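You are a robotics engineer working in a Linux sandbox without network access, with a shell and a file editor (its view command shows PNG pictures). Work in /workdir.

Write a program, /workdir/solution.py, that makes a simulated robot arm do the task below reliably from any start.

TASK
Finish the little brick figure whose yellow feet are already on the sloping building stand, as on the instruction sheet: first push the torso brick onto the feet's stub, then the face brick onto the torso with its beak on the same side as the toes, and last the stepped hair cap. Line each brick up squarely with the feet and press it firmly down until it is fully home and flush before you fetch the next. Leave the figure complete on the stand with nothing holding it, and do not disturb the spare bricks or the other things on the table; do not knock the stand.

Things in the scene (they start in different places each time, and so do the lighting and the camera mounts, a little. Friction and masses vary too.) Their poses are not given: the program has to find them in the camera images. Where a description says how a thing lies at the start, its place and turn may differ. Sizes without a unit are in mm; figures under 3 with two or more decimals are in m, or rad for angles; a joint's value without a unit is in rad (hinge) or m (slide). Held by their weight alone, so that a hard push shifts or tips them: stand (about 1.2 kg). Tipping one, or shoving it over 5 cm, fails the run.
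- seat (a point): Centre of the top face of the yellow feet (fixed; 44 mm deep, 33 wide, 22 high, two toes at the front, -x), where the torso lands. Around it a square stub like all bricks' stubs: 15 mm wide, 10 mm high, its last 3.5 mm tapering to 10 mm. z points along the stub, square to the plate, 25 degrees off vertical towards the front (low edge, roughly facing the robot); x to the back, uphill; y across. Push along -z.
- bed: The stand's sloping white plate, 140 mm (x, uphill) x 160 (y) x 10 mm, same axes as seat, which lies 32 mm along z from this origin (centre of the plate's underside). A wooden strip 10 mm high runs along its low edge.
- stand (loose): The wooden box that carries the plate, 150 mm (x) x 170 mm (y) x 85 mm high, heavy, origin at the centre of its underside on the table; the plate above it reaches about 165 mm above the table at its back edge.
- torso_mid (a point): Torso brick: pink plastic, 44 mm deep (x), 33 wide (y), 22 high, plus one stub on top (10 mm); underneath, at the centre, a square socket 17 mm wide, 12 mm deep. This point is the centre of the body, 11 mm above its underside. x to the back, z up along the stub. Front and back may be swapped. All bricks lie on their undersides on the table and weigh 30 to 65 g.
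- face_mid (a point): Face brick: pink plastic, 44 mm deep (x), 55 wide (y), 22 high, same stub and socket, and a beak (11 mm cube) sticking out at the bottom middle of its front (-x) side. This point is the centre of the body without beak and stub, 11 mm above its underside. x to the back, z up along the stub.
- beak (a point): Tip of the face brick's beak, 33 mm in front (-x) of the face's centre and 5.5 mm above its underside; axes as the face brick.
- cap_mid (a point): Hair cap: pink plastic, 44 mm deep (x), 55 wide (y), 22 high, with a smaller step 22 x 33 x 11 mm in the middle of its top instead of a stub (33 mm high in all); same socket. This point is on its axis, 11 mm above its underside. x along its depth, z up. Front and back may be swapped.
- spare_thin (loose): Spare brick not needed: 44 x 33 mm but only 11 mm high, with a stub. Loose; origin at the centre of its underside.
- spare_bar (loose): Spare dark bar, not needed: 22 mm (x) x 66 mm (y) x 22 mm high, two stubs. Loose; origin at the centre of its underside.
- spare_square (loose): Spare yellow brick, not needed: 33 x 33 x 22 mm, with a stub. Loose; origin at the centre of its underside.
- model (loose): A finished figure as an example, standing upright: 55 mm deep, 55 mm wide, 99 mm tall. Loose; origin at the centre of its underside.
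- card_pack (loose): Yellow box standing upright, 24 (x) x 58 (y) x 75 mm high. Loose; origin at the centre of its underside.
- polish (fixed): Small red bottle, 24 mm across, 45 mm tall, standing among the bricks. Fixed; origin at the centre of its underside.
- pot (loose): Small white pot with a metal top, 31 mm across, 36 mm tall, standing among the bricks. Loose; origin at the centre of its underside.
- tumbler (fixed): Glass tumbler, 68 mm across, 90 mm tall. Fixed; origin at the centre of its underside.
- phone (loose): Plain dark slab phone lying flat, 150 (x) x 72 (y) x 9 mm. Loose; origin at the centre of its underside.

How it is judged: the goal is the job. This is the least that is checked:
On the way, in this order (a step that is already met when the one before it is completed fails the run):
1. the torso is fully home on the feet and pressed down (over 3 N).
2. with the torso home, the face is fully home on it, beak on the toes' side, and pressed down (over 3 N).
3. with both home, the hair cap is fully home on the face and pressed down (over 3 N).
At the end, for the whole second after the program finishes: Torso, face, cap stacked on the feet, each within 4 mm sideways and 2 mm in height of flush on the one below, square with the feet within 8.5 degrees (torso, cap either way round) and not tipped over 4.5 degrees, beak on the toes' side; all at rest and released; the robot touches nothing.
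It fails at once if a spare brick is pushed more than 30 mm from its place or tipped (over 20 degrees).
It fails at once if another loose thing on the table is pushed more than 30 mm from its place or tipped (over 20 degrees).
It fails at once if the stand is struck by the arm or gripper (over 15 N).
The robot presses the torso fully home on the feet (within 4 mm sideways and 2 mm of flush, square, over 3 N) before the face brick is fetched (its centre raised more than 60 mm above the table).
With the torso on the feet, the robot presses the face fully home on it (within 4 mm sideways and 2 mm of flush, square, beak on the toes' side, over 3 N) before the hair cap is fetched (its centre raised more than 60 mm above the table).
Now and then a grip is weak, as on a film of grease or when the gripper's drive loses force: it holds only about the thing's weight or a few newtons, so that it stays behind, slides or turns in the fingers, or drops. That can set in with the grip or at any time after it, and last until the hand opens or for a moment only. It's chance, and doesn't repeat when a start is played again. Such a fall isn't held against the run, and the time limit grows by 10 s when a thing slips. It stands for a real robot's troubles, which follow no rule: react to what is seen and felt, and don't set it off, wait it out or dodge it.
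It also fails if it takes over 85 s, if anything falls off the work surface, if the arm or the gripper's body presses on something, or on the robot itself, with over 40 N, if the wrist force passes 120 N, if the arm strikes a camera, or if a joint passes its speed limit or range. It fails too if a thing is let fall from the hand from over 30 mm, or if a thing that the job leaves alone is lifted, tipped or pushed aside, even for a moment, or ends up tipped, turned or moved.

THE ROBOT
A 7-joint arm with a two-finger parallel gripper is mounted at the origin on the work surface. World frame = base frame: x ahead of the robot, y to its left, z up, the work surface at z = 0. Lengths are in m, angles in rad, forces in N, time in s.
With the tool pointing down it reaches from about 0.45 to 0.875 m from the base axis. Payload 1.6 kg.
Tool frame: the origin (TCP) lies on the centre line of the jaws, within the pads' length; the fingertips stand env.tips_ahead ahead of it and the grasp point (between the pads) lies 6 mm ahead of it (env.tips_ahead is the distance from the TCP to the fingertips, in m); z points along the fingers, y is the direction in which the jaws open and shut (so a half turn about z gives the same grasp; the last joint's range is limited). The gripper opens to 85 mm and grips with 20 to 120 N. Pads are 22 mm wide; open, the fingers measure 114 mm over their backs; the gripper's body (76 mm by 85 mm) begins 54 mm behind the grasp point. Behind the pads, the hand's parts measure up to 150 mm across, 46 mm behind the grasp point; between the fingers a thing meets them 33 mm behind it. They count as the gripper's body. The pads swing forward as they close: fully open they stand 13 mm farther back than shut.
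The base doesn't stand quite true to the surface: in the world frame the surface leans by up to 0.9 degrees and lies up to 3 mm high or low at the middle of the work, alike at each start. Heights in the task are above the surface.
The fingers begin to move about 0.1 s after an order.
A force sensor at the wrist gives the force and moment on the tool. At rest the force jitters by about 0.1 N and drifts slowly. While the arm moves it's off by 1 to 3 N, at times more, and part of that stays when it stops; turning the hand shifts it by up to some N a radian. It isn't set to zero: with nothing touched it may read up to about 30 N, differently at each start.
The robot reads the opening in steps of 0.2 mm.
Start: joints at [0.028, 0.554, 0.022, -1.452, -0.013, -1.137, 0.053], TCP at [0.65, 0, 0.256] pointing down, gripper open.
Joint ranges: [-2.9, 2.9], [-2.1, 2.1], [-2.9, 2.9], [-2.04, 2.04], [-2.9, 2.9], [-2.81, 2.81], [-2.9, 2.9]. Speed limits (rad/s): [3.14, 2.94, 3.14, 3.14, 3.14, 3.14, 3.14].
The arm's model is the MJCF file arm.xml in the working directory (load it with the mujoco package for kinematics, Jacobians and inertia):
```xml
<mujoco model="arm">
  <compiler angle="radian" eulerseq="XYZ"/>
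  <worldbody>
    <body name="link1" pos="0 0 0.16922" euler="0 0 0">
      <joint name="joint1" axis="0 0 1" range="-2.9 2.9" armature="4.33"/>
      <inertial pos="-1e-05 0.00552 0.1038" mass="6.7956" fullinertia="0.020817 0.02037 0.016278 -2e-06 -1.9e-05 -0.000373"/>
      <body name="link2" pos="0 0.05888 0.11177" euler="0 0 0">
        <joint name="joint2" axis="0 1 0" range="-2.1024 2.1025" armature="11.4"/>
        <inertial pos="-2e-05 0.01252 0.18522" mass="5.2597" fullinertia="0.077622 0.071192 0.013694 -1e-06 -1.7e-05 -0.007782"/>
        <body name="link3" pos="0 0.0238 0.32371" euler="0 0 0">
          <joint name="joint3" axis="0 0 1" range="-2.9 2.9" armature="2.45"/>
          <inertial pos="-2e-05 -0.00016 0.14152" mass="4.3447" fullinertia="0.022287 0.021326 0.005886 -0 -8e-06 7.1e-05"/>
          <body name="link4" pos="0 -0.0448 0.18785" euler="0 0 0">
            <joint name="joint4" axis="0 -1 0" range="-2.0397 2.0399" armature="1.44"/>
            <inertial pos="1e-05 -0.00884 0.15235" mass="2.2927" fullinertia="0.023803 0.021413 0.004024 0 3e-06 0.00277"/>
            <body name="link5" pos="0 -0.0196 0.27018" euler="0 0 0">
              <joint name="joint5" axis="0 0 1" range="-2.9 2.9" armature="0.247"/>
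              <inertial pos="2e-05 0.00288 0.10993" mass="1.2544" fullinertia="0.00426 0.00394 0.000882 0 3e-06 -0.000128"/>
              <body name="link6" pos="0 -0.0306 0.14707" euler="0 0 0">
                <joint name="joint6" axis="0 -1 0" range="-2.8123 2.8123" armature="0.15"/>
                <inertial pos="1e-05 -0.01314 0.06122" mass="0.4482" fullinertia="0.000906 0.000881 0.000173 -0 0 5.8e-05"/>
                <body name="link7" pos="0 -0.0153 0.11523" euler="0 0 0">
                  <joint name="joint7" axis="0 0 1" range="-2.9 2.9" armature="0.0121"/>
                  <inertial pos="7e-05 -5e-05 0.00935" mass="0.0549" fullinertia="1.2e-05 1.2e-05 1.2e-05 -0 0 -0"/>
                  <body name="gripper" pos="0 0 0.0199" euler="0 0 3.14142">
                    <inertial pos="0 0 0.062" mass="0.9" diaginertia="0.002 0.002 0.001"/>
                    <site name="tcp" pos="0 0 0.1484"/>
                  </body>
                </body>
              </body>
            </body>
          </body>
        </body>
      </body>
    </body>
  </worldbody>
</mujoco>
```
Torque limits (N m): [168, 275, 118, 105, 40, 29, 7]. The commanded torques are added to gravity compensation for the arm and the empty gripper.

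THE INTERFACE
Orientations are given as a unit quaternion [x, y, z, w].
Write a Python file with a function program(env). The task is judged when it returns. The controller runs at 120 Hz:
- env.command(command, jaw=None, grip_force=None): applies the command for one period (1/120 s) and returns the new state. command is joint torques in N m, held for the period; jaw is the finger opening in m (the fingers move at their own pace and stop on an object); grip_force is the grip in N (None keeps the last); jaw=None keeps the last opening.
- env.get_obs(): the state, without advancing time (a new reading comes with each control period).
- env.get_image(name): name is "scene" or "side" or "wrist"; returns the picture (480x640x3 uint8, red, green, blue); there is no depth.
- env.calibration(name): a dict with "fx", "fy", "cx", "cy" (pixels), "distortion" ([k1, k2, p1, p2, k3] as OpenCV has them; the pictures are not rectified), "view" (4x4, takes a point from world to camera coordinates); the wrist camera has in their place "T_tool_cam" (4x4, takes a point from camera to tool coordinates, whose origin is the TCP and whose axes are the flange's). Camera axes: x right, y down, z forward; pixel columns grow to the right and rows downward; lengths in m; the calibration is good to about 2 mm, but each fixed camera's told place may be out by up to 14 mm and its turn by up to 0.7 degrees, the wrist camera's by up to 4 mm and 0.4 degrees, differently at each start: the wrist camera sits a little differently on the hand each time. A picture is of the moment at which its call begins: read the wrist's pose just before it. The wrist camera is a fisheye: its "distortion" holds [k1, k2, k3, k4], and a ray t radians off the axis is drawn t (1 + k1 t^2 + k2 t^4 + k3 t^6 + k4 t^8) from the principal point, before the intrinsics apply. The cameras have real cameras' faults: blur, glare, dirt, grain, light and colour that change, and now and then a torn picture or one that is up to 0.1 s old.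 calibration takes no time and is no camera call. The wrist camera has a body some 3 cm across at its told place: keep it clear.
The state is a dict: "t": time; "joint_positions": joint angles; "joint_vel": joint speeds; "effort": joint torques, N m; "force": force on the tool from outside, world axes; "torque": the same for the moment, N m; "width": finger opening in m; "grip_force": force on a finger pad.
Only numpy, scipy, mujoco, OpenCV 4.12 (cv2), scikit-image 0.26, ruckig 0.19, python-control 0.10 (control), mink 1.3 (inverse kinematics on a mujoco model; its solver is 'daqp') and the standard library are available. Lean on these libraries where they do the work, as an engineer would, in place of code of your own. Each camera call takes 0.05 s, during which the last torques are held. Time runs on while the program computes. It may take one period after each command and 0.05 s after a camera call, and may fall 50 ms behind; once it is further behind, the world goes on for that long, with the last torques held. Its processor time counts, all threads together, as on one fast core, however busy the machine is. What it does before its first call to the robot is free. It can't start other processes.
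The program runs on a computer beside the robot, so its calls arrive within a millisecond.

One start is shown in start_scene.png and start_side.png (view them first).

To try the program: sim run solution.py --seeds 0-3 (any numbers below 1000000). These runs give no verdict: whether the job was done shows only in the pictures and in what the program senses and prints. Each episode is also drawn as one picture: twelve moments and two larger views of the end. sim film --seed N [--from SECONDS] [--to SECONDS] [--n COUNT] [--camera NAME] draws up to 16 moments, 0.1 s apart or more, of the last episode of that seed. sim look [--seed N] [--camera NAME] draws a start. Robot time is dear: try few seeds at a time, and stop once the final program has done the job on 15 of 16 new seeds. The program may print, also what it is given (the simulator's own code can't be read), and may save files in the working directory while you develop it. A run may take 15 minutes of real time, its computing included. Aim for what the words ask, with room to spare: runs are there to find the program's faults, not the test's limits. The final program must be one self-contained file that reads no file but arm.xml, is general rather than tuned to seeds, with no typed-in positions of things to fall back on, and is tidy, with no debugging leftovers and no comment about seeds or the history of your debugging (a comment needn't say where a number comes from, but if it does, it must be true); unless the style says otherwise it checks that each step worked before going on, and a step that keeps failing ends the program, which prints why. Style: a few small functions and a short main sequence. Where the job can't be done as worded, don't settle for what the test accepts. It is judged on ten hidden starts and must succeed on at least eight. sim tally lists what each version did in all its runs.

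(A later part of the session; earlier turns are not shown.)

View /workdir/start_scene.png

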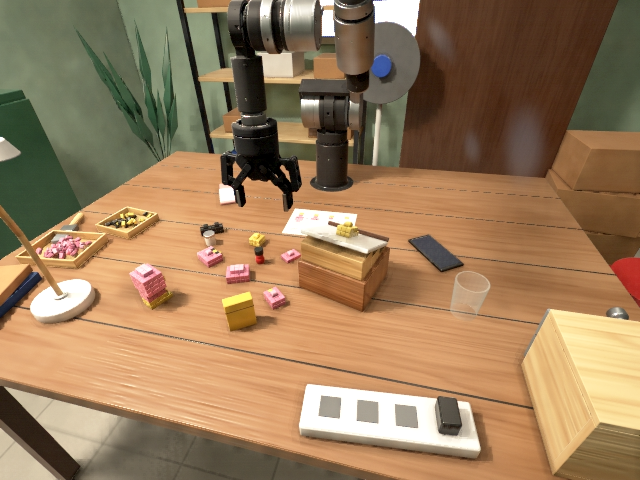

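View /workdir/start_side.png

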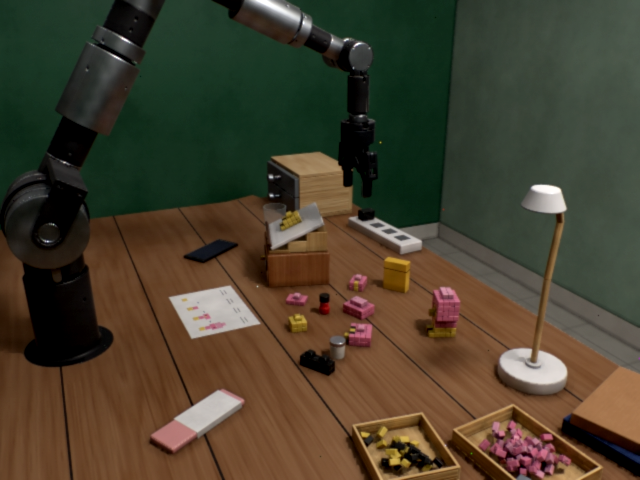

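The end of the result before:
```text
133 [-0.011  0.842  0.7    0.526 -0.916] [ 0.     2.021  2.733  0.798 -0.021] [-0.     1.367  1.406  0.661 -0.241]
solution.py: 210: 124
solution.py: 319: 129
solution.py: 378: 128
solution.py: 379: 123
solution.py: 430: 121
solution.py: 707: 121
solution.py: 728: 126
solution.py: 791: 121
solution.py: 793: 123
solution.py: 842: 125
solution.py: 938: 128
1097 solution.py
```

```bash
cd /workdir; wc -l dev/{head,vision,arm,task}.py; cat dev/head.py dev/vision.py
```

```bash
cd /workdir; cat dev/task.py
```

```text
  190 dev/head.py
  257 dev/vision.py
  198 dev/arm.py
  452 dev/task.py
 1097 total
"""Builds the brick figure (torso, face, hair cap) on the feet on the sloping stand.

The wrist camera finds the bricks by comparing box models with its pictures, and
measures them, and its own mount, from their outlines and the grid on their tops.
Each brick is measured again in the hand, pressed home by feel and then inspected.
"""
import time
from dataclasses import dataclass, field
from itertools import chain, islice, product

import cv2
import mink
import mujoco
import numpy as np
import ruckig
from numpy.linalg import inv, norm
from scipy import ndimage
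from scipy.optimize import approx_fprime, linear_sum_assignment
from scipy.spatial import ConvexHull, Delaunay
from scipy.spatial.transform import Rotation

DT = 1 / 120
MM = 1e-3
DEG = np.pi / 180
SLOPE = 25 * DEG
CUBE = 11 * MM               # the bricks are drawn as cubes of this size
LAYER = 22 * MM              # height of a brick's body
OPEN = 85 * MM
GRIP_FORCE = 60.0
PRESS_FORCE = 11.0
FEET_HEIGHT = 133 * MM       # of the feet's underside over the table
SAFE_HEIGHT = 0.25           # of the TCP: a held brick then clears the stand and the figure
WORK_RADIUS = 0.81           # the raised hand stays inside this, clear of the desk's furniture
RETREAT = 80 * MM
LYING = (8, 8, 2, 0.05, 0.05, 15)   # how far off (mm, degrees) a brick on a known slope may be
DOWN = np.diag([1.0, -1.0, -1.0, 1.0])
OTHER, PINK, YELLOW, HIDDEN = range(4)


class Failed(Exception):
    """A step went wrong and trying again did not help."""


# ---------------------------------------------------------------- geometry

def pose(xyz=(0, 0, 0), turn=(0, 0, 0)):
    T = np.eye(4)
    T[:3, :3] = cv2.Rodrigues(np.array(turn, float))[0]
    T[:3, 3] = xyz
    return T


def yawed(angle, xyz=(0, 0, 0)):
    return pose(xyz, (0, 0, angle))


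def pitched(angle):
    return pose(turn=(0, angle, 0))


def level(T):
    """The pose at the same place and heading with its z axis upright."""
    return yawed(np.arctan2(T[1, 0], T[0, 0]), T[:3, 3])


def above(T, height):
    return pose((0, 0, height - T[2, 3])) @ T


def raised(T, height):
    return T @ pose((0, 0, height))


def turn_of(T):
    return Rotation.from_matrix(T[:3, :3]).as_rotvec()


def apply(T, points):
    return points @ T[:3, :3].T + T[:3, 3]


def box(x, y, z):
    """Low and high corner from ranges in mm; a single number is a centred width."""
    return np.array([(-r / 2, r / 2) if np.isscalar(r) else sorted(r) for r in (x, y, z)]).T * MM


def inside(boxes, points):
    boxes = np.reshape(boxes, (-1, 2, 1, 3))
    return ((points >= boxes[:, 0]) & (points <= boxes[:, 1])).all(2).any(0)


def cast(boxes, origin, rays):
    """How far along each ray the first box is met (inf for none)."""
    ends = (boxes - origin)[..., None] / (rays.T + 1e-12)
    near, far = np.minimum(ends[:, 0], ends[:, 1]).max(1), np.maximum(ends[:, 0], ends[:, 1]).min(1)
    return np.where((near < far) & (near > 0), near, np.inf).min(0)


def hand_boxes(opening, tips):
    """The gripper in the tool frame, for a jaw opening and a fingertip depth."""
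    half, tip = opening / 2 / MM, tips / MM
    parts = [box(38, 85, (-100, -58))]
    for side in (-1, 1):
        parts += [box(22, (side * half, side * (half + 14.5)), (tip - 38, tip)),
                  box(28, (side * (half + 4), side * (half + 24)), (tip - 52, tip - 32)),
                  box(38, (side * (half + 2), side * (half + 33)), (-80, tip - 50))]
    return np.array(parts)


class Shape:
    """A brick as boxes, with its origin at the centre of its underside."""

    def __init__(self, name, colour, width, extras, patches=(), height=22):
        self.name, self.colour, self.patches = name, colour, patches
        self.size = np.array([44, width, height]) * MM
        self.boxes = np.array([box(44, width, (0, height)), *extras])
        self.edges = self._lines(self.boxes[[b[1, 2] - b[0, 2] > 10.5 * MM for b in self.boxes]], grid=False)
        self.grid = self._lines(self.boxes[[b[1, 0] - b[0, 0] > 20 * MM for b in self.boxes]], grid=True)
        self.corners = np.array([corner for b in self.boxes for corner in product(*b.T)])
        self.upright = [yawed(a * DEG) for a in range(0, 360 if patches else 180, 15)]
        self.any_way_up = [yawed(a * DEG) @ rest for rest in self._rests() for a in range(0, 360, 20)]

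    def _rests(self):
        """The poses in which the brick can lie on a plane, its centre over the origin; not on its stub alone."""
        centre, hull, rests = np.array([0, 0, CUBE]), ConvexHull(self.corners), []
        for plane in np.unique(hull.equations.round(6), axis=0):
            height = -plane @ np.r_[centre, 1]
            foot = np.r_[centre + height * plane[:3], 1]
            base = self.corners[abs(self.corners @ plane[:3] + plane[3]) < 0.1 * MM]
            if (hull.equations @ foot).max() < 0.1 * MM and np.ptp(base, axis=0).max() > 15 * MM:
                turn = Rotation.align_vectors([0, 0, -1], plane[:3])[0].as_rotvec()
                rests.append(pose((0, 0, height), turn) @ pose(-centre))
        return rests

    @staticmethod
    def _lines(boxes, grid):
        """Points (and line directions) along the boxes' edges or the grid on their tops."""
        samples = []
        for low, high in boxes:
            marks = [np.arange(low[i] + CUBE, high[i] - MM, CUBE) if grid and i < 2
                     else [high[i]] if grid else [low[i], high[i]] for i in range(3)]
            for axis in range(2 if grid else 3):
                along = np.arange(low[axis] + CUBE / 4, high[axis], CUBE / 2)
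                spots = np.meshgrid(*[along if i == axis else marks[i] for i in range(3)])
                samples += [[p, np.eye(3)[axis]] for p in np.reshape(spots, (3, -1)).T]
        return np.array(samples)

    def colour_at(self, points):
        colours = np.full(len(points), self.colour)
        for patch, colour in self.patches:
            colours[inside(patch, points)] = colour
        return colours


def stub(base):
    return [box(15, 15, (base, base + 7)), box(11, 11, (base, base + 10))]


FEET = Shape("feet", YELLOW, 33, stub(22) + [box((-33, -22), (s * 5.5, s * 16.5), (0, 11)) for s in (-1, 1)],
             [(box((-23, -11), 11, (-1, 23)), OTHER)])
TORSO = Shape("torso", PINK, 33, stub(22), [(box((-23, -11), 11, (-1, 23)), YELLOW)])
FACE = Shape("face", PINK, 55, stub(22) + [box((-33, -22), 11, (0, 11))],
             [(box((-34, -11), 33, (-1, 23)), YELLOW), (box((-23, -11), 33, (11, 23)), OTHER),
              (box((-23, -11), 11, (11, 23)), YELLOW)])
CAP = Shape("cap", PINK, 55, [box(22, 33, (22, 33))])
THIN = Shape("thin spare", PINK, 33, stub(11), height=11)
PINK_SHAPES = (TORSO, FACE, CAP, THIN)


@dataclass(eq=False)
class Thing:
    shape: Shape
    T: np.ndarray
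    support: np.ndarray                            # a pose on the surface it lies on
    score: float = 0.0
    seen_in: list = field(default_factory=list)    # views of it since it went astray

    @property
    def centre(self):
        return raised(self.T, CUBE)[:3, 3]

    @property
    def is_upright(self):
        return self.T[:3, 2] @ self.support[:3, 2] > np.cos(25 * DEG)


def ranked(things):
    return sorted(things, key=lambda thing: -thing.score)


# ---------------------------------------------------------------- vision

def colour_cast(picture):
    """Redness and blueness of the whitest things in a picture."""
    pixels = picture[:300:3, ::3].reshape(-1, 3) + 4.0
    whitest = pixels[pixels[:, 2] >= np.percentile(pixels[:, 2], 96)]
    return np.clip(np.median(np.log(whitest[:, ::2] / whitest[:, 1:2]), axis=0), -0.16, 0.16).tolist()


class View:
    """A wrist picture, its colour classes and the hand's pose when it was taken."""

    def __init__(self, picture, tool, hand, white):
        self.tool, self.hand = tool, hand
        red, green, blue = cv2.split(cv2.GaussianBlur(picture.astype(np.float32), (0, 0), 0.7) + 4)
        self.shade = cv2.log(red + green)
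        redness, blueness = cv2.log(red / green) - white[0], cv2.log(blue / green) - white[1]
        # A tint ignores shading, so creases do not show in it; an excess places an edge more exactly.
        self.tint = {PINK: blueness + 0.3 * redness, YELLOW: -blueness - 0.8 * redness}
        self.excess = {PINK: (blue - green + 0.3 * (red - green)) / 110, YELLOW: (green - blue - 0.8 * (red - green)) / 110}
        chroma, hue = cv2.cartToPolar(redness, blueness, angleInDegrees=True)
        self.labels = np.zeros(hue.shape, np.uint8)
        pink = ((hue > 350) | (hue < 75)) & (chroma > 0.07) & (chroma < 0.8)
        pale = (chroma < 0.12) & (green > np.median(green[:300:4, ::4]))
        glare = pale & (cv2.morphologyEx(pink.astype(np.uint8), cv2.MORPH_CLOSE, np.ones((15, 15))) > 0)
        self.labels[pink | glare] = PINK
        self.labels[(hue > 250) & (hue < 296) & (chroma > 0.22)] = YELLOW
        _, patches, stats, _ = cv2.connectedComponentsWithStats(pale.astype(np.uint8))
        paper = pale & (stats[:, cv2.CC_STAT_AREA] > 3500)[patches]
        paper = cv2.morphologyEx(paper.astype(np.uint8), cv2.MORPH_CLOSE, np.ones((9, 9))) > 0
        self.table = paper | (hue > 298) & (hue < 345) & (chroma > 0.08)


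class Eye:
    """The wrist camera. `breathe` is called often so that the arm stays under control."""

    def __init__(self, calibration, breathe):
        c = calibration
        self.K = np.array([[c["fx"], 0, c["cx"]], [0, c["fy"], c["cy"]], [0, 0, 1]])
        self.D = np.array(c["distortion"], float)
        self.told = self.mount = np.array(c["T_tool_cam"])
        self.breathe = breathe

    def pixels(self, points):
        """Camera-frame points to pixels."""
        flat = points[:, :2] / np.maximum(points[:, 2:], MM)
        return cv2.fisheye.distortPoints(flat[None], self.K, self.D)[0]

    def rays(self, pixels):
        flat = cv2.fisheye.undistortPoints(np.array(pixels, float)[None], self.K, self.D)[0]
        rays = np.c_[flat, np.ones(len(flat))]
        return rays / norm(rays, axis=1, keepdims=True)

    def camera(self, view):
        return view.tool @ self.mount

    def clear(self, view, pixels, rays):
        """Which pixels lie in the picture and are not covered by the hand."""
        margin = np.array([[-2], [2]]) * MM * [1, 0.25, 1]
        covered = cast(view.hand + margin, self.mount[:3, 3], rays @ self.mount[:3, :3].T) < np.inf
        return ~covered & ((pixels > 3) & (pixels < np.array(view.labels.shape[::-1]) - 4)).all(1)

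    def window(self, view, centre, samples=36):
        """Pixels round a world point: their rays and their colour classes."""
        centre = apply(inv(self.camera(view)), centre[None])
        reach = 45 * MM * self.K[0, 0] / norm(centre)
        steps = np.linspace(-reach, reach, samples)
        pixels = np.rint(self.pixels(centre) + np.reshape(np.meshgrid(steps, steps), (2, -1)).T)
        rays = self.rays(pixels)
        keep = self.clear(view, pixels, rays)
        column, row = pixels[keep].astype(int).T
        known = view.labels[row, column] != HIDDEN
        return rays[keep][known] @ self.camera(view)[:3, :3].T, view.labels[row, column][known]

    def erase(self, view, thing):
        """Leaves a thing that is accounted for out of the view's colour classes."""
        for low, high in thing.shape.boxes + np.array([[-1], [1]]) * MM:
            corners = apply(inv(self.camera(view)) @ thing.T, np.array(list(product(*zip(low, high)))))
            cv2.fillConvexPoly(view.labels, cv2.convexHull(np.rint(self.pixels(corners)).astype(np.int32)), HIDDEN)

    def shows_table(self, view, points):
        """For world points: whether the view covers them, and whether it shows bare table there."""
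        seen, bare = np.zeros((2, len(points)), bool)
        for part in np.array_split(np.arange(len(points)), 8):
            towards = apply(inv(self.camera(view)), points[part])
            pixels = self.pixels(towards)
            seen[part] = self.clear(view, pixels, towards)
            column, row = np.rint(pixels[seen[part]]).astype(int).T
            bare[part[seen[part]]] = view.table[row, column]
            self.breathe()
        return seen, bare

    def render(self, view, shape, T, rays):
        """The colour class that each world ray should show, and which rays meet the brick."""
        origin, rays = apply(inv(T), self.camera(view)[:3, 3]), rays @ T[:3, :3]
        depth = cast(shape.boxes, origin, rays)
        hit = depth < np.inf
        labels = np.zeros(len(rays), int)
        labels[hit] = shape.colour_at(origin + rays[hit] * depth[hit, None])
        self.breathe()
        return labels, hit

    @staticmethod
    def overlap(drawn, seen):
        return ((drawn == seen) & (drawn > 0)).sum() / max(1, ((drawn > 0) | (seen > 0)).sum())

    def agreement(self, thing, views):
        """How well the brick's colours match the views that show it, from 0 to 1."""
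        scores = []
        for view in views:
            rays, seen = self.window(view, thing.centre, 54)
            drawn, hit = self.render(view, thing.shape, thing.T, rays)
            if hit.sum() > 220:
                halo = thing.shape.boxes + np.array([[-7], [7]]) * MM
                near = cast(halo, apply(inv(thing.T), self.camera(view)[:3, 3]), rays @ thing.T[:3, :3]) < np.inf
                scores.append(self.overlap(drawn[near], seen[near]))
        return np.mean(sorted(scores)[len(scores) // 4:]) if scores else 0.0

    def onto(self, view, rays, support):
        """Where world rays come down to brick height over a surface, in the surface's frame."""
        eye, rays = apply(inv(support), self.camera(view)[:3, 3]), rays @ support[:3, :3]
        return eye + rays * (15 * MM - eye[2]) / np.minimum(rays[:, 2:], -0.05)

    def blobs(self, view, colour, support):
        """Poses on a surface under the brick-sized patches of a colour."""
        mask = cv2.morphologyEx((view.labels == colour).astype(np.uint8), cv2.MORPH_OPEN, np.ones((3, 3)))
        _, _, stats, centres = cv2.connectedComponentsWithStats(mask)
        camera, found = self.camera(view), []
        for area, point in zip(stats[1:, cv2.CC_STAT_AREA], self.onto(view, self.rays(centres) @ camera[:3, :3].T, support)[1:]):
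            spot = support @ pose(point * [1, 1, 0])
            if 500 < area * (norm((spot - camera)[:3, 3]) / self.K[0, 0] / MM) ** 2 < 5500:
                found.append(spot)
        return found

    def match(self, view, shape, spot, attitudes):
        """The brick in each attitude, slid over the surface onto the patch at a spot; best first."""
        rays, seen = self.window(view, raised(spot, 15 * MM)[:3, 3])
        ground = self.onto(view, rays, spot)
        seen = np.where(norm(ground[:, :2], axis=1) < 42 * MM, seen, OTHER)
        things = [Thing(shape, spot @ attitude, spot) for attitude in attitudes]
        for thing in things:
            drawn = self.render(view, shape, thing.T, rays)[0]
            if (drawn == shape.colour).any() and (seen == shape.colour).any():
                shift = ground[seen == shape.colour].mean(0) - ground[drawn == shape.colour].mean(0)
                thing.T = pose(spot[:3, :3] @ shift) @ thing.T
                thing.score = self.overlap(self.render(view, shape, thing.T, rays)[0], seen)
        return ranked(things)

    def best_of(self, view, shape, poses):
        """Whichever of some nearby poses of a brick best explains the view."""
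        rays, seen = self.window(view, np.mean([raised(T, CUBE)[:3, 3] for T in poses], axis=0))
        return max(poses, key=lambda T: self.overlap(self.render(view, shape, T, rays)[0], seen))

    def trace(self, view, thing, reach):
        """Finds the brick's outline and grid within `reach` (m) of where they should be.

        Rows: model point (3), normal in the picture (2), offset along it, its error in pixels.
        The grid repeats, so it is used only when the reach is short.
        """
        shape, to_camera = thing.shape, inv(self.camera(view)) @ thing.T
        origin, rows = inv(to_camera)[:3, 3], [np.zeros((0, 7))]
        scale = self.K[0, 0] / norm(to_camera[:3, 3])
        fine = reach < 4.5 * MM
        outline = (view.excess if fine else view.tint)[shape.colour]
        for lines, image, is_grid in [(shape.edges, outline, False)] + [(shape.grid, view.shade, True)] * fine:
            points, along = lines[:, 0], lines[:, 1]
            seen_at = apply(to_camera, points)
            pixels = self.pixels(seen_at)
            normal = (self.pixels(apply(to_camera, points + along * MM)) - pixels) @ [[0, 1], [-1, 0]]
            length = norm(normal, axis=1)
            normal /= length[:, None] + 1e-9
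            keep = (length > 0.35 * scale * MM) & (cast(shape.boxes, origin, points - origin) > 0.998)
            depths = []
            for side in (-1, 1):
                beside = pixels + side * normal * 1.5 * MM * scale
                rays = self.rays(beside)
                keep &= self.clear(view, beside, rays)
                depths.append(cast(shape.boxes, origin, rays @ to_camera[:3, :3]))
            for side in (-1, 1) if is_grid else (0,):
                keep &= shape.colour_at(points + side * np.cross(along, [0, 0, MM])) == shape.colour
            if is_grid:
                keep &= (np.maximum(*depths) < np.inf) & (abs(np.minimum(*depths) - norm(seen_at, axis=1)) < 3 * MM)
            else:
                keep &= np.isinf(depths[0]) != np.isinf(depths[1])
                normal[np.isinf(depths[0])] *= -1
            if keep.any():
                shift, found = self._search(image, pixels[keep], normal[keep], reach * scale, is_grid)
                offset = (pixels[keep] * normal[keep]).sum(1) + shift + (0 if is_grid else 0.3)  # outlines show slightly inside
                rows.append(np.c_[points[keep], normal[keep], offset, np.full(len(shift), 0.5 if is_grid else 1.0)][found])
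        self.breathe()
        return np.vstack(rows)

    @staticmethod
    def _search(image, pixels, normal, reach, is_grid):
        """Shift along each normal to a dark grid line, or to where the brick's colour ends."""
        count = int(2 * max(reach, 1.5))
        steps = np.arange(-count - 5, count + 6) / 2
        spots = (pixels[:, None, None] + steps[:, None, None] * normal[:, None, None]
                 + np.array([[-1], [0], [1]]) * (normal @ [[0, 1], [-1, 0]])[:, None, None])
        p = ndimage.map_coordinates(image, [spots[..., 1], spots[..., 0]], order=1, mode="nearest").mean(2)
        if is_grid:
            response, least = np.minimum(p[:, :-8], p[:, 8:]) - p[:, 4:-4], 0.015
            curve = p[:, 1:-7] + p[:, 7:-1] - 2 * p[:, 4:-4]
        else:
            response, least = p[:, 2:-6] - p[:, 6:-2], 0.035
            curve = response
        row, peak = np.arange(len(p)), np.where(response > least, curve, -np.inf)[:, 1:-1].argmax(1) + 1
        a, b, c = (curve[row, peak + i] for i in (-1, 0, 1))
        found = (response[row, peak] > least) & (b >= a) & (b >= c)
        return steps[peak + 4] + 0.25 * (c - a) / np.maximum(2 * b - a - c, 1e-6), found

    def fit(self, things, views, slack, reaches=(4, 2.5, 1.5), calibrate=False):
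        """Moves the things (and the camera mount, to calibrate) onto their traced lines.

        `slack` is how far each may be off, in mm and degrees along the axes of its support.
        Returns the share of the traced points that then agree.
        """
        pivots = [pose(thing.centre, turn_of(thing.support)) for thing in things]
        starts = [inv(pivot) @ thing.T for pivot, thing in zip(pivots, things)]
        units = np.repeat([MM, DEG], 3)
        mount_units, offset = units * np.repeat([2.5, 0.3], 3), inv(self.told) @ self.mount
        x = np.zeros(6 * len(things))
        if calibrate:
            x = np.r_[x, np.r_[offset[:3, 3], turn_of(offset)] / mount_units]

        def place(x):
            for thing, pivot, start, move in zip(things, pivots, starts, x.reshape(-1, 6) * units * slack):
                thing.T = pivot @ pose(move[:3], move[3:]) @ start
            if calibrate:
                self.mount = self.told @ pose(*np.split(x[-6:] * mount_units, 2))

        def misses(x):
            place(x)
            self.breathe()
            to_camera = inv(self.mount)
            points = np.vstack([apply(to_camera @ base @ thing.T, r[:, :3]) for base, thing, r in traces])
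            return ((self.pixels(points) * rows[:, 3:5]).sum(1) - rows[:, 5]) / rows[:, 6]

        for reach in reaches:
            traces = [(inv(view.tool), thing, self.trace(view, thing, reach * MM)) for view in views for thing in things]
            rows = np.vstack([r for _, _, r in traces])
            if len(rows) < 8:
                return 0.0
            x = self._robust_step(misses, x)
        return np.mean(abs(misses(x)) < 1.2)

    def _robust_step(self, misses, x):
        """One Gauss-Newton step that discounts outliers; x is in standard deviations about zero."""
        J, r = approx_fprime(x, misses, 1e-4), misses(x)
        weights = trust = np.full(len(r), 0.15)  # neighbouring points share their errors
        for scale in np.geomspace(8, 1, 12):
            step = -np.linalg.solve((J.T * weights) @ J + np.eye(len(x)), J.T @ (weights * r) + x)
            weights = trust / (1 + ((r + J @ step) / scale) ** 2)
            self.breathe()
        return x + step
```

```text
# ---------------------------------------------------------------- the scene

def reined(tool):
    """The tool pose, drawn towards the base if the hand or its camera would pass the working radius."""
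    outline = apply(tool, np.array([[90, 11, -118], [0, 75, -40], [0, -75, -40], [-40, 0, -150]]) * MM)
    excess = max(0, norm(outline[:, :2], axis=1).max() - WORK_RADIUS)
    return pose(-excess * np.r_[tool[:2, 3], 0] / norm(tool[:2, 3])) @ tool


def off_base(point):
    """The point, moved out from the base if the camera could not be aimed at it from every side."""
    return np.r_[point[:2] * max(1, 0.5 / norm(point[:2])), point[2]]


class Scene:
    """What the camera has found out: the table, the loose bricks and the figure so far."""

    def __init__(self, env, arm):
        self.env, self.arm = env, arm
        self.eye = Eye(env.calibration("wrist"), arm.breathe)
        self.table, self.white = np.eye(4), None
        self.views, self.bricks, self.figure = [], {}, []
        self.bumps = []        # points where the fingers have met something
        self.clearings = []    # places on the table where a brick has lain, with their obstacles

    def look(self):
        """The median of three pictures with the arm at rest, which hides grain and tears."""
        arm, pictures = self.arm, []
        arm.wait(0.25)
        tool = arm.tool()
        for _ in range(3):
            pictures.append(self.env.get_image("wrist"))
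            arm.obs = self.env.get_obs()
            arm.wait(2 * DT)
        a, b, c = pictures
        picture, width = np.maximum(np.minimum(a, b), np.minimum(np.maximum(a, b), c)), arm.obs["width"]
        self.white = self.white or colour_cast(picture)
        view = View(picture, tool, hand_boxes(width, arm.tips(width)), self.white)
        arm.tick()
        return view

    def look_at(self, point, distance, heading=0, lean=0):
        """Looks at a point, the hand turned by `heading` and leaning its camera out by `lean` degrees."""
        spot = apply(self.eye.mount, np.array([0, -0.05 * distance, distance]))
        self.arm.travel(reined(yawed(heading * DEG, point) @ pitched(lean * DEG) @ DOWN @ pose(-spot)))
        return self.look()

    def overview(self):
        """Views of the working area from three sides, taken as they are asked for."""
        for heading, lean, distance in ((60, 10, 0.44), (0, -10, 0.48), (-60, 10, 0.46)):
            yield self.look_at((0.54, -0.14, 0), distance, heading, lean)

    def find_feet(self):
        """Finds the feet from above, then looks at them closely from two sides."""
        slopes = [yawed(a * DEG) @ pitched(-SLOPE) for a in range(-70, 71, 10)]
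        for x, y in ((0.58, 0.19), (0.68, 0.05), (0.52, -0.15)):
            views = [self.look_at((x, y, FEET_HEIGHT), 0.36)]
            spots = self.eye.blobs(views[0], YELLOW, pose((0, 0, FEET_HEIGHT)))
            found = [self.eye.match(views[0], FEET, spot, slopes)[0] for spot in spots]
            for feet in ranked(found)[:1]:
                if feet.score > 0.55:
                    views += [self.look_at(feet.centre, 0.24, heading, lean) for heading, lean in ((-45, 15), (65, -10))]
                    self.eye.fit([feet], views[:1], (8, 8, 0.5, 0.05, 0.05, 8), reaches=(4, 2))
                    share = self.eye.fit([feet], views, LYING, reaches=(11, 6, 3, 2), calibrate=True)
                    if share > 0.6 and self.eye.agreement(feet, views) > 0.6:
                        return feet, views
        raise Failed("the feet are not to be seen")

    def find_bricks(self, views):
        """The upright pink bricks, each kind given to one patch so that the whole fits best."""
        places, found = [], {}
        for view in views:
            for spot in self.eye.blobs(view, PINK, self.table):
                row = next((i for i, place in enumerate(places) if norm((place - spot)[:2, 3]) < 30 * MM), len(places))
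                places[row:row + 1] = [spot]
                if 0.38 < norm(spot[:2, 3]) < 0.9 and all(t.score < 0.88 for (i, _), t in found.items() if i == row):
                    for guess in self.recognise(view, spot, views):
                        key = row, PINK_SHAPES.index(guess.shape)
                        found[key] = ranked([guess, found.get(key, guess)])[0]
        scores = np.zeros((len(places), len(PINK_SHAPES)))
        for key, thing in found.items():
            scores[key] = max(0, thing.score - 0.65)
        return {found[key].shape: found[key] for key in zip(*linear_sum_assignment(scores, maximize=True)) if scores[key] > 0}

    def recognise(self, view, spot, views):
        """The kinds of upright brick that a patch in one view may be, fitted and scored in all the views."""
        guesses = ranked(self.eye.match(view, shape, spot, shape.upright)[0] for shape in PINK_SHAPES)
        guesses = [guess for guess in guesses if guess.score > max(0.6, guesses[0].score - 0.18)]
        for guess in guesses:
            self.eye.fit([guess], views, LYING, reaches=(6, 3))
            guess.score = self.eye.agreement(guess, views)
        return guesses

    def level_table(self, feet):
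        """Fits the table's plane to the bricks, and stands them and the feet squarely on it."""
        spots = np.array([brick.T[:3, 3] for brick in self.bricks.values()])
        spots = spots[abs(spots[:, 2] - np.sort(spots[:, 2])[len(spots) // 2]) < 3.5 * MM]
        spread = spots - spots.mean(0)
        rise = np.linalg.lstsq(np.r_[spread[:, :2], 0.05 * np.eye(2)], np.r_[spread[:, 2], 0, 0])[0]
        self.table = pose(spots.mean(0), np.clip([rise[1], -rise[0], 0], -0.9 * DEG, 0.9 * DEG))
        for brick in self.bricks.values():
            brick.T = self.table @ above(level(inv(self.table) @ brick.T), 0)
            brick.support = self.table
        feet.T[:3, :3] = (self.table @ level(feet.T) @ pitched(-SLOPE))[:3, :3]

    def survey(self):
        """Finds the feet and the bricks, and from them the camera's mount and the table's plane."""
        feet, feet_views = self.find_feet()
        self.table = pose((0, 0, feet.T[2, 3] - FEET_HEIGHT))
        self.views = feet_views[:1] + list(self.overview())
        self.bricks = self.find_bricks(self.views[::-1])
        if not self.bricks:
            raise Failed("no bricks are to be seen")
        things, views = [feet, *self.bricks.values()], self.views + feet_views[1:]
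        self.eye.fit(things, views, LYING, reaches=(6, 3, 2), calibrate=True)
        self.level_table(feet)
        if self.eye.fit(things, views, (4, 4, 1, 0.05, 0.05, 5), reaches=(3, 1.5), calibrate=True) < 0.7:
            raise Failed("the camera could not be calibrated")
        self.figure = [feet]

    def seat(self):
        """Where the next brick's underside belongs: on the top brick's stub, square with the feet."""
        feet, top = self.figure[0].T, self.figure[-1].T
        x, y, _ = (inv(feet) @ top)[:3, 3]
        return feet @ pose((x, y, LAYER * len(self.figure)))

    def strays(self, view, shape):
        """Ways in which the brick may lie in this view, on the table, the plate or the figure; best first."""
        for other in self.figure + [brick for brick in self.bricks.values() if brick.shape is not shape]:
            self.eye.erase(view, other)
        found = []
        for support, extent in ((self.table, 0.45), (self.figure[0].T, 80 * MM)):
            for spot in self.eye.blobs(view, PINK, support):
                if abs((inv(support) @ spot)[:2, 3]).max() < extent and norm(spot[:2, 3]) > 0.3:
                    found += self.eye.match(view, shape, spot, shape.any_way_up)
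        for height, heading in product((0, 10 * MM), (0, np.pi)):
            perch = raised(self.seat(), height)
            found.append(Thing(shape, perch @ yawed(heading), perch))
            found[-1].score = self.eye.agreement(found[-1], [view])
        return [thing for thing in ranked(found) if thing.score > 0.55]

    def identify(self, shape, point):
        """Looks at a point from the side away from the figure and settles how the brick lies there, if it does."""
        x, y, _ = point - self.figure[-1].centre
        away = np.clip(np.arctan2(y, x) / DEG, -75, 75)
        views = [self.look_at(off_base(point), 0.39, away + turn, lean) for turn, lean in ((-55, 15), (0, -5), (55, 15))]
        guesses = [guess for view in views
                   for guess in [guess for guess in self.strays(view, shape) if norm(guess.centre - point) < 45 * MM][:20]]
        for guess in guesses:
            guess.score = self.eye.agreement(guess, views)
        guesses = ranked(guesses)[:6]
        for guess in guesses:
            self.eye.fit([guess], views, (4, 4, 0.5, 0.5, 0.5, 10), reaches=(4, 2))
            guess.score, guess.seen_in = self.eye.agreement(guess, views) + 0.015 * guess.is_upright, views
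        return next((guess for guess in ranked(guesses) if guess.score > 0.7), None)

    def search(self, shape, near):
        """Looks for a brick that has gone astray: first round the point `near`, then everywhere."""
        self.arm.jaw = OPEN
        stand = self.figure[0].centre
        places = ((off_base(near * [1, 1, 0]), 0.48), (stand, 0.34, -60, 10), (stand, 0.34, 60, 10))
        nearby = (self.look_at(*place) for place in places)
        for view in chain(islice(nearby, 1), self.overview(), nearby):
            guesses = self.strays(view, shape)
            brick = guesses and guesses[0].score > 0.72 and self.identify(shape, guesses[0].centre)
            if brick:
                self.bricks[shape] = brick
                return brick
        raise Failed(f"the {shape.name} brick is nowhere to be seen")

    def measure(self, brick):
        """Refines a brick's pose from straight above. Returns what stands round it, or None if it is gone."""
        z = brick.centre[2]
        overhead = yawed(np.arctan2(brick.T[1, 0], brick.T[0, 0]) if brick.T[0, 0] > 0.5 else 0, brick.centre) @ DOWN
        self.arm.travel(reined(above(overhead, max(SAFE_HEIGHT, z + 0.13))), overhead @ pose((0, 0, -0.1)))
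        view = self.look()
        slack = (3, 3, 1, 2, 2, 5) if brick.seen_in else (5, 5, 0.3, 0.05, 0.05, 8)
        self.eye.fit([brick], [view] + brick.seen_in, slack, reaches=(8, 4, 2))
        for placed in self.figure:
            self.eye.erase(view, placed)
        if self.eye.agreement(brick, [view] + brick.seen_in) < 0.7:
            return None
        obstacles = np.vstack([self.stand_points(), *self.bumps])
        if z < FEET_HEIGHT / 2:
            obstacles = np.vstack([obstacles, self.clutter(brick, view)])
            self.clearings.append((brick.centre, obstacles))
        return obstacles

    def clutter(self, brick, overhead):
        """Points of whatever stands on the table round a brick: space where no view shows bare table."""
        steps, heights = np.arange(-120, 121, 4) * MM, np.array([10, 21, 34, 44, 58, 73, 95]) * MM
        grid = np.stack(np.meshgrid(steps, steps, heights), -1)
        points = apply(brick.support, grid.reshape(-1, 3) + apply(inv(brick.support), brick.centre) * [1, 1, 0])
        seen, bare = np.array([self.eye.shows_table(view, points) for view in self.views + [overhead]]).swapaxes(0, 1)
        solid = (bare.sum(0) < 0.3 * seen.sum(0)) & (seen.sum(0) > 1) & ~bare[-1]
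        own = apply(brick.T, brick.shape.corners)[:, :2]
        solid &= Delaunay(np.vstack([own + d for d in product((-5 * MM, 5 * MM), repeat=2)])).find_simplex(points[:, :2]) < 0
        solid = ndimage.binary_opening(solid.reshape(grid.shape[:3]), np.ones((2, 2, 1)))
        solid[..., 3:] &= np.logical_and.accumulate(solid[..., 2:], axis=2)[..., 1:]
        solid = np.logical_or.accumulate(solid[..., ::-1], axis=2)[..., ::-1]
        return points[solid.ravel()]

    def stand_points(self):
        """Points of the stand's sides, of the strip on its plate and of the figure."""
        feet = self.figure[0].T
        x, y, z = np.meshgrid(np.linspace(-75, 75, 16), np.linspace(-85, 85, 18), np.linspace(0, 1, 14))
        rim = (abs(x) == 75) | (abs(y) == 85)
        top = feet[2, 3] + x * MM * np.tan(SLOPE)
        sides = apply(level(feet), np.c_[x[rim] * MM, y[rim] * MM, (z * top)[rim] - feet[2, 3]])
        strip = apply(feet, np.array(list(product((-72, -64), range(-80, 81, 8), (10,)))) * MM)
        return np.vstack([sides, strip] + [apply(thing.T, thing.shape.edges[:, 0]) for thing in self.figure])

    def in_hand(self, shape, grasp):
        """The grasp, corrected if the brick has moved in the fingers; None if it cannot be made out."""
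        view = self.look()
        expected, held = (Thing(shape, view.tool @ inv(grasp), view.tool) for _ in range(2))
        slack = (2.5, 0.4, 6, 0.3, 7, 0.3)
        self.eye.fit([held], [view], slack, reaches=(6, 3, 1.5))
        expected.score, held.score = (self.eye.agreement(thing, [view]) for thing in (expected, held))
        if max(expected.score, held.score) < 0.9:
            pivot = pose(apply(inv(grasp), np.array([0, 0, CUBE])))
            slips = product(np.arange(-6, 7, 3) * MM, np.arange(-6, 16, 3) * MM, np.arange(-60, 61, 10) * DEG)
            poses = [view.tool @ pivot @ pose((x, 0, z), (0, turn, 0)) @ inv(grasp @ pivot) for x, z, turn in slips]
            slipped = Thing(shape, self.eye.best_of(view, shape, poses), view.tool)
            self.eye.fit([slipped], [view], slack, reaches=(3, 2, 1))
            slipped.score = self.eye.agreement(slipped, [view]) - 0.03
            held = ranked([held, slipped])[0]
        if max(expected.score, held.score) < 0.7:
            return None
        sight = held.centre - self.eye.camera(view)[:3, 3]
        shift = norm(np.cross(held.centre - expected.centre, sight)) / norm(sight)
        moved = shift > 1.3 * MM or norm(turn_of(inv(expected.T) @ held.T)) > 5 * DEG
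        return inv(held.T) @ view.tool if moved and held.score > expected.score + 0.015 else grasp

    def inspect(self, shape, seat):
        """The brick as it sits on the figure if it is home, square and the right way round, or None."""
        self.arm.jaw = OPEN
        view = self.look()
        free, flush = Thing(shape, seat, seat), Thing(shape, seat, seat)
        self.eye.fit([free], [view], (3, 3, 3, 3, 3, 5))
        self.eye.fit([flush], [view], (3, 3, 0.05, 0.05, 0.05, 5))
        off = inv(seat) @ free.T
        home = off[2, 3] < 3 * MM and norm(off[:2, 3]) < 4 * MM and abs(turn_of(off)).max() < 5 * DEG
        return flush if home and self.eye.agreement(flush, [view]) > 0.6 else None


# ---------------------------------------------------------------- handling

def clearance(arm, tool, opening, points):
    """The least distance between the hand, with its camera, and the points."""
    boxes = np.array([*hand_boxes(opening, arm.tips(opening)), box(76, 85, (-200, -48)),
                      box((55, 92), (-8, 30), (-136, -100))])[:, :, None]
    points = apply(inv(tool), points)
    points = points[(abs(points[:, :2]) < 100 * MM).all(1)]
    arm.breathe()
    return norm(np.maximum(np.maximum(boxes[:, 0] - points, points - boxes[:, 1]), 0), axis=2).min(initial=1.0)


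def fingertips(arm, opening):
    """The corners of the fingertips in the tool frame."""
    return np.array(list(product((-11 * MM, 11 * MM), (-opening / 2, opening / 2), (arm.tips(opening),))))


def lowest_fingertip(arm, tool, opening):
    return apply(tool, fingertips(arm, opening))[:, 2].min()


def seat_for(scene, shape, grasp):
    """The seat (turned about, if the brick may be and that suits the wrist) and the joint angles there."""
    seats = [scene.seat()] + [scene.seat() @ yawed(np.pi)] * (shape is not FACE)
    for seat in sorted(seats, key=lambda seat: -(seat @ grasp)[0, 0]):
        q = scene.arm.solve(hover(seat, grasp), raised(seat, RETREAT) @ grasp, seat @ grasp)
        if q is not None:
            return seat, q
    return None, None


def hover(seat, grasp):
    """The tool over the seat, moved towards the camera's side so that the held brick hides the figure."""
    towards_camera = grasp[:3, :3] @ [0.53, 0, -1]
    sideways = towards_camera[:2] / max(towards_camera[2], 0.8) * 70 * MM
    return seat @ pose((*sideways, 40 * MM)) @ grasp


def grasps(arm, brick):
    """Grasps as (awkwardness, tool pose in the brick's frame, width), pitched about the jaws' axis.

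    An upright brick is taken from above. A tipped one is taken as far from its top's side as may be.
    """
    lying = inv(brick.support) @ brick.T
    for quarter, pitch, slide in product(range(4), range(-150, 151, 15), (0, -5, 5)):
        width = brick.shape.size[1 - quarter % 2]
        grasp = yawed(quarter * np.pi / 2, (0, 0, CUBE)) @ pitched(pitch * DEG) @ DOWN @ pose((slide * MM, 0, -arm.tips(width)))
        tool = lying @ grasp
        if abs(tool[2, 1]) > 0.3 or tool[2, 2] > -0.68 or brick.is_upright and abs(pitch) > 30:
            continue
        floors = [tool, grasp] if brick.is_upright else [tool]
        depth = min(6 * MM, *((lowest_fingertip(arm, T, width) - 5 * MM) / -T[2, 2] for T in floors))
        beak_in_way = brick.shape is FACE and quarter % 2
        if beak_in_way:
            depth = min(depth, apply(inv(grasp), FACE.corners[-8:])[:, 2].min() - arm.tips(width) - 2 * MM)
        awkward = 1 - (brick.T @ grasp)[0, 0] + abs(slide) / 5 + abs(pitch) / 20 + quarter % 2 + 2 * beak_in_way
        yield awkward, raised(grasp, depth), width


def plan_grasp(scene, brick, obstacles):
    """The grasp with most room and least strain on the arm, its width and the opening to approach with."""
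    arm, options, best = scene.arm, [], (-np.inf, None)
    for awkward, grasp, width in grasps(arm, brick):
        merit, opening = max((min(clearance(arm, brick.T @ grasp, width + gap, obstacles) / MM, 8) - cost, width + gap)
                             for gap, cost in ((16 * MM, 0), (9 * MM, 0.8)))
        options.append((merit - awkward, grasp, width, opening))
    for merit, grasp, width, opening in sorted(options, key=lambda option: -option[0]):
        if merit > best[0]:
            postures = [arm.solve(*approach(brick.T @ grasp, brick.support))]
            if postures[0] is not None and brick.is_upright:
                postures.append(seat_for(scene, brick.shape, grasp)[1])
            if all(q is not None for q in postures):
                merit -= 2 * sum(abs(q[2]) for q in postures)
                best = max(best, (merit, (grasp, width, opening)), key=lambda option: option[0])
    if best[1] is None:
        raise Failed(f"the {brick.shape.name} brick cannot be grasped where it lies")
    return best[1]


def approach(tool, support):
    """Tool poses on the way down to a surface: at a safe height, close over it, and on it."""
    close = pose(support[:3, 2] * 45 * MM) @ tool
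    return reined(above(close, max(SAFE_HEIGHT, close[2, 3] + 30 * MM))), close, tool


def pick(scene, brick, obstacles):
    """Grips the brick and lifts it. Returns the grasp and its width."""
    arm = scene.arm
    grasp, width, opening = plan_grasp(scene, brick, obstacles)
    high, close, tool = approach(brick.T @ grasp, brick.support)
    arm.jaw = opening
    arm.travel(high, close, tool)
    if arm.line(close, 0.35, guard=12) and arm.line(tool, 0.12, guard=6):
        arm.grip(width)
    else:
        scene.bumps.append(apply(arm.tool(), fingertips(arm, opening + 14 * MM)))
    if norm((high - close)[:2, 3]) + norm((close - tool)[:2, 3]) > 5 * MM:
        arm.line(close, 0.15)
    arm.line(high, 0.3)
    return grasp, width


def release(arm, width, away):
    arm.set_jaw(min(OPEN, width + 16 * MM))
    arm.line(away, 0.25)


def set_down(scene, shape, grasp, width):
    """Lays the held brick in one of the clearings, as near upright as the hand can lean."""
    arm, options = scene.arm, []
    pitch = np.arctan2(-grasp[2, 0], -grasp[2, 2])
    righted = pitched(np.clip(pitch, -50 * DEG, 50 * DEG)) @ DOWN
    resting = righted @ inv(grasp)
    low = min(apply(resting, shape.corners)[:, 2].min(), lowest_fingertip(arm, righted, width) - 2 * MM)
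    righted = pose(-apply(resting, np.array([0, 0, CUBE])) * [1, 1, 0] - [0, 0, low]) @ righted
    for (place, obstacles), heading in product(scene.clearings, np.arange(0, 360, 30) * DEG):
        tool = scene.table @ yawed(heading, apply(inv(scene.table), place) * [1, 1, 0]) @ righted
        room = min(clearance(arm, tool, width + 16 * MM, obstacles) / MM, 15)
        options.append((room + 2 * (tool @ inv(grasp))[0, 0] + 2 * np.cos(heading), tool))
    for _, tool in sorted(options, key=lambda option: -option[0]):
        high, close, _ = approach(tool, scene.table)
        if arm.solve(high, close, tool) is not None:
            arm.travel(high, close, tool, pace=0.8)
            if arm.line(close, 0.3, guard=8):
                arm.line(pose((0, 0, 10 * MM)) @ tool, 0.06, guard=5)
                arm.press(tool, scene.table, 5.0, 10 * MM)
            release(arm, width, close)
            arm.line(high, 0.35)
            return
    raise Failed(f"there is no room to set the {shape.name} brick down")


def press_home(arm, aim, grasp, planned, width):
    """Presses the brick onto the stub. Returns the grasp and whether the brick is home.

    If it slides in the fingers or stops a little high, it is gripped afresh and pressed again.
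    """
    for tolerance in (2 * MM, 3.5 * MM, 3.5 * MM):
        height, firm = arm.press(aim @ grasp, aim, PRESS_FORCE, 3.5 * MM)
        if height > 6 * MM or not arm.holds(width):
            break
        if firm and height < tolerance:
            return grasp, True
        arm.set_jaw(width + 12 * MM)
        grasp = planned
        if not (arm.line(aim @ grasp, 0.05, guard=6) and arm.grip(width)):
            break
    return grasp, False


def place(scene, shape, planned, width):
    """Carries the brick to the figure and seats it. Returns the grasp, and the brick if it is seen to be home."""
    arm, grasp = scene.arm, planned
    seat = seat_for(scene, shape, grasp)[0]
    arm.travel(hover(seat, grasp), raised(seat, RETREAT) @ grasp, seat @ grasp, pace=0.8)
    for nudge in (0, -2.5 * MM, 2.5 * MM):
        seen = scene.in_hand(shape, grasp) if arm.holds(width) else None
        if seen is None:
            break
        grasp, aim = seen, seat @ pose((nudge, 0, 0))
        if lowest_fingertip(arm, grasp, width) < 0 or -grasp[2, 2] < np.cos(42 * DEG) or not arm.reaches(aim @ grasp):
            break
        if arm.line(raised(aim, 16 * MM) @ grasp, 0.12, guard=6):
            grasp, home = press_home(arm, aim, grasp, planned, width)
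            if home:
                release(arm, width, raised(seat, RETREAT) @ grasp)
                return grasp, scene.inspect(shape, seat)
        arm.line(raised(aim, 35 * MM) @ grasp, 0.1)
        arm.line(hover(seat, grasp), 0.15)
    arm.line(pose((0, 0, 50 * MM)) @ arm.tool(), 0.2)
    return grasp, None


def add_brick(scene, shape):
    """Puts one brick on the figure, going after it again if it slips, drops or will not seat."""
    arm = scene.arm
    brick = scene.bricks.get(shape) or scene.search(shape, scene.table[:3, 3])
    for _ in range(6):
        obstacles = scene.measure(brick)
        if obstacles is None:
            brick = scene.search(shape, brick.centre)
            continue
        arm.carried = []
        grasp, width = pick(scene, brick, obstacles)
        if brick.is_upright and arm.holds(width):
            grasp, placed = place(scene, shape, grasp, width)
            if placed:
                scene.figure.append(placed)
                del scene.bricks[shape]
                return
        if arm.carrying():
            set_down(scene, shape, grasp, width)
        if arm.carried and np.ptp(arm.carried, axis=0).max() > 25 * MM:
            brick = scene.search(shape, arm.carried[-1])
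    raise Failed(f"the {shape.name} brick could not be put on the figure")


def program(env):
    scene = Scene(env, Arm(env))
    try:
        scene.survey()
        for shape in (TORSO, FACE, CAP):
            add_brick(scene, shape)
        print("The figure is complete.")
    except Failed as why:
        print(f"Stopped: {why}.")
```

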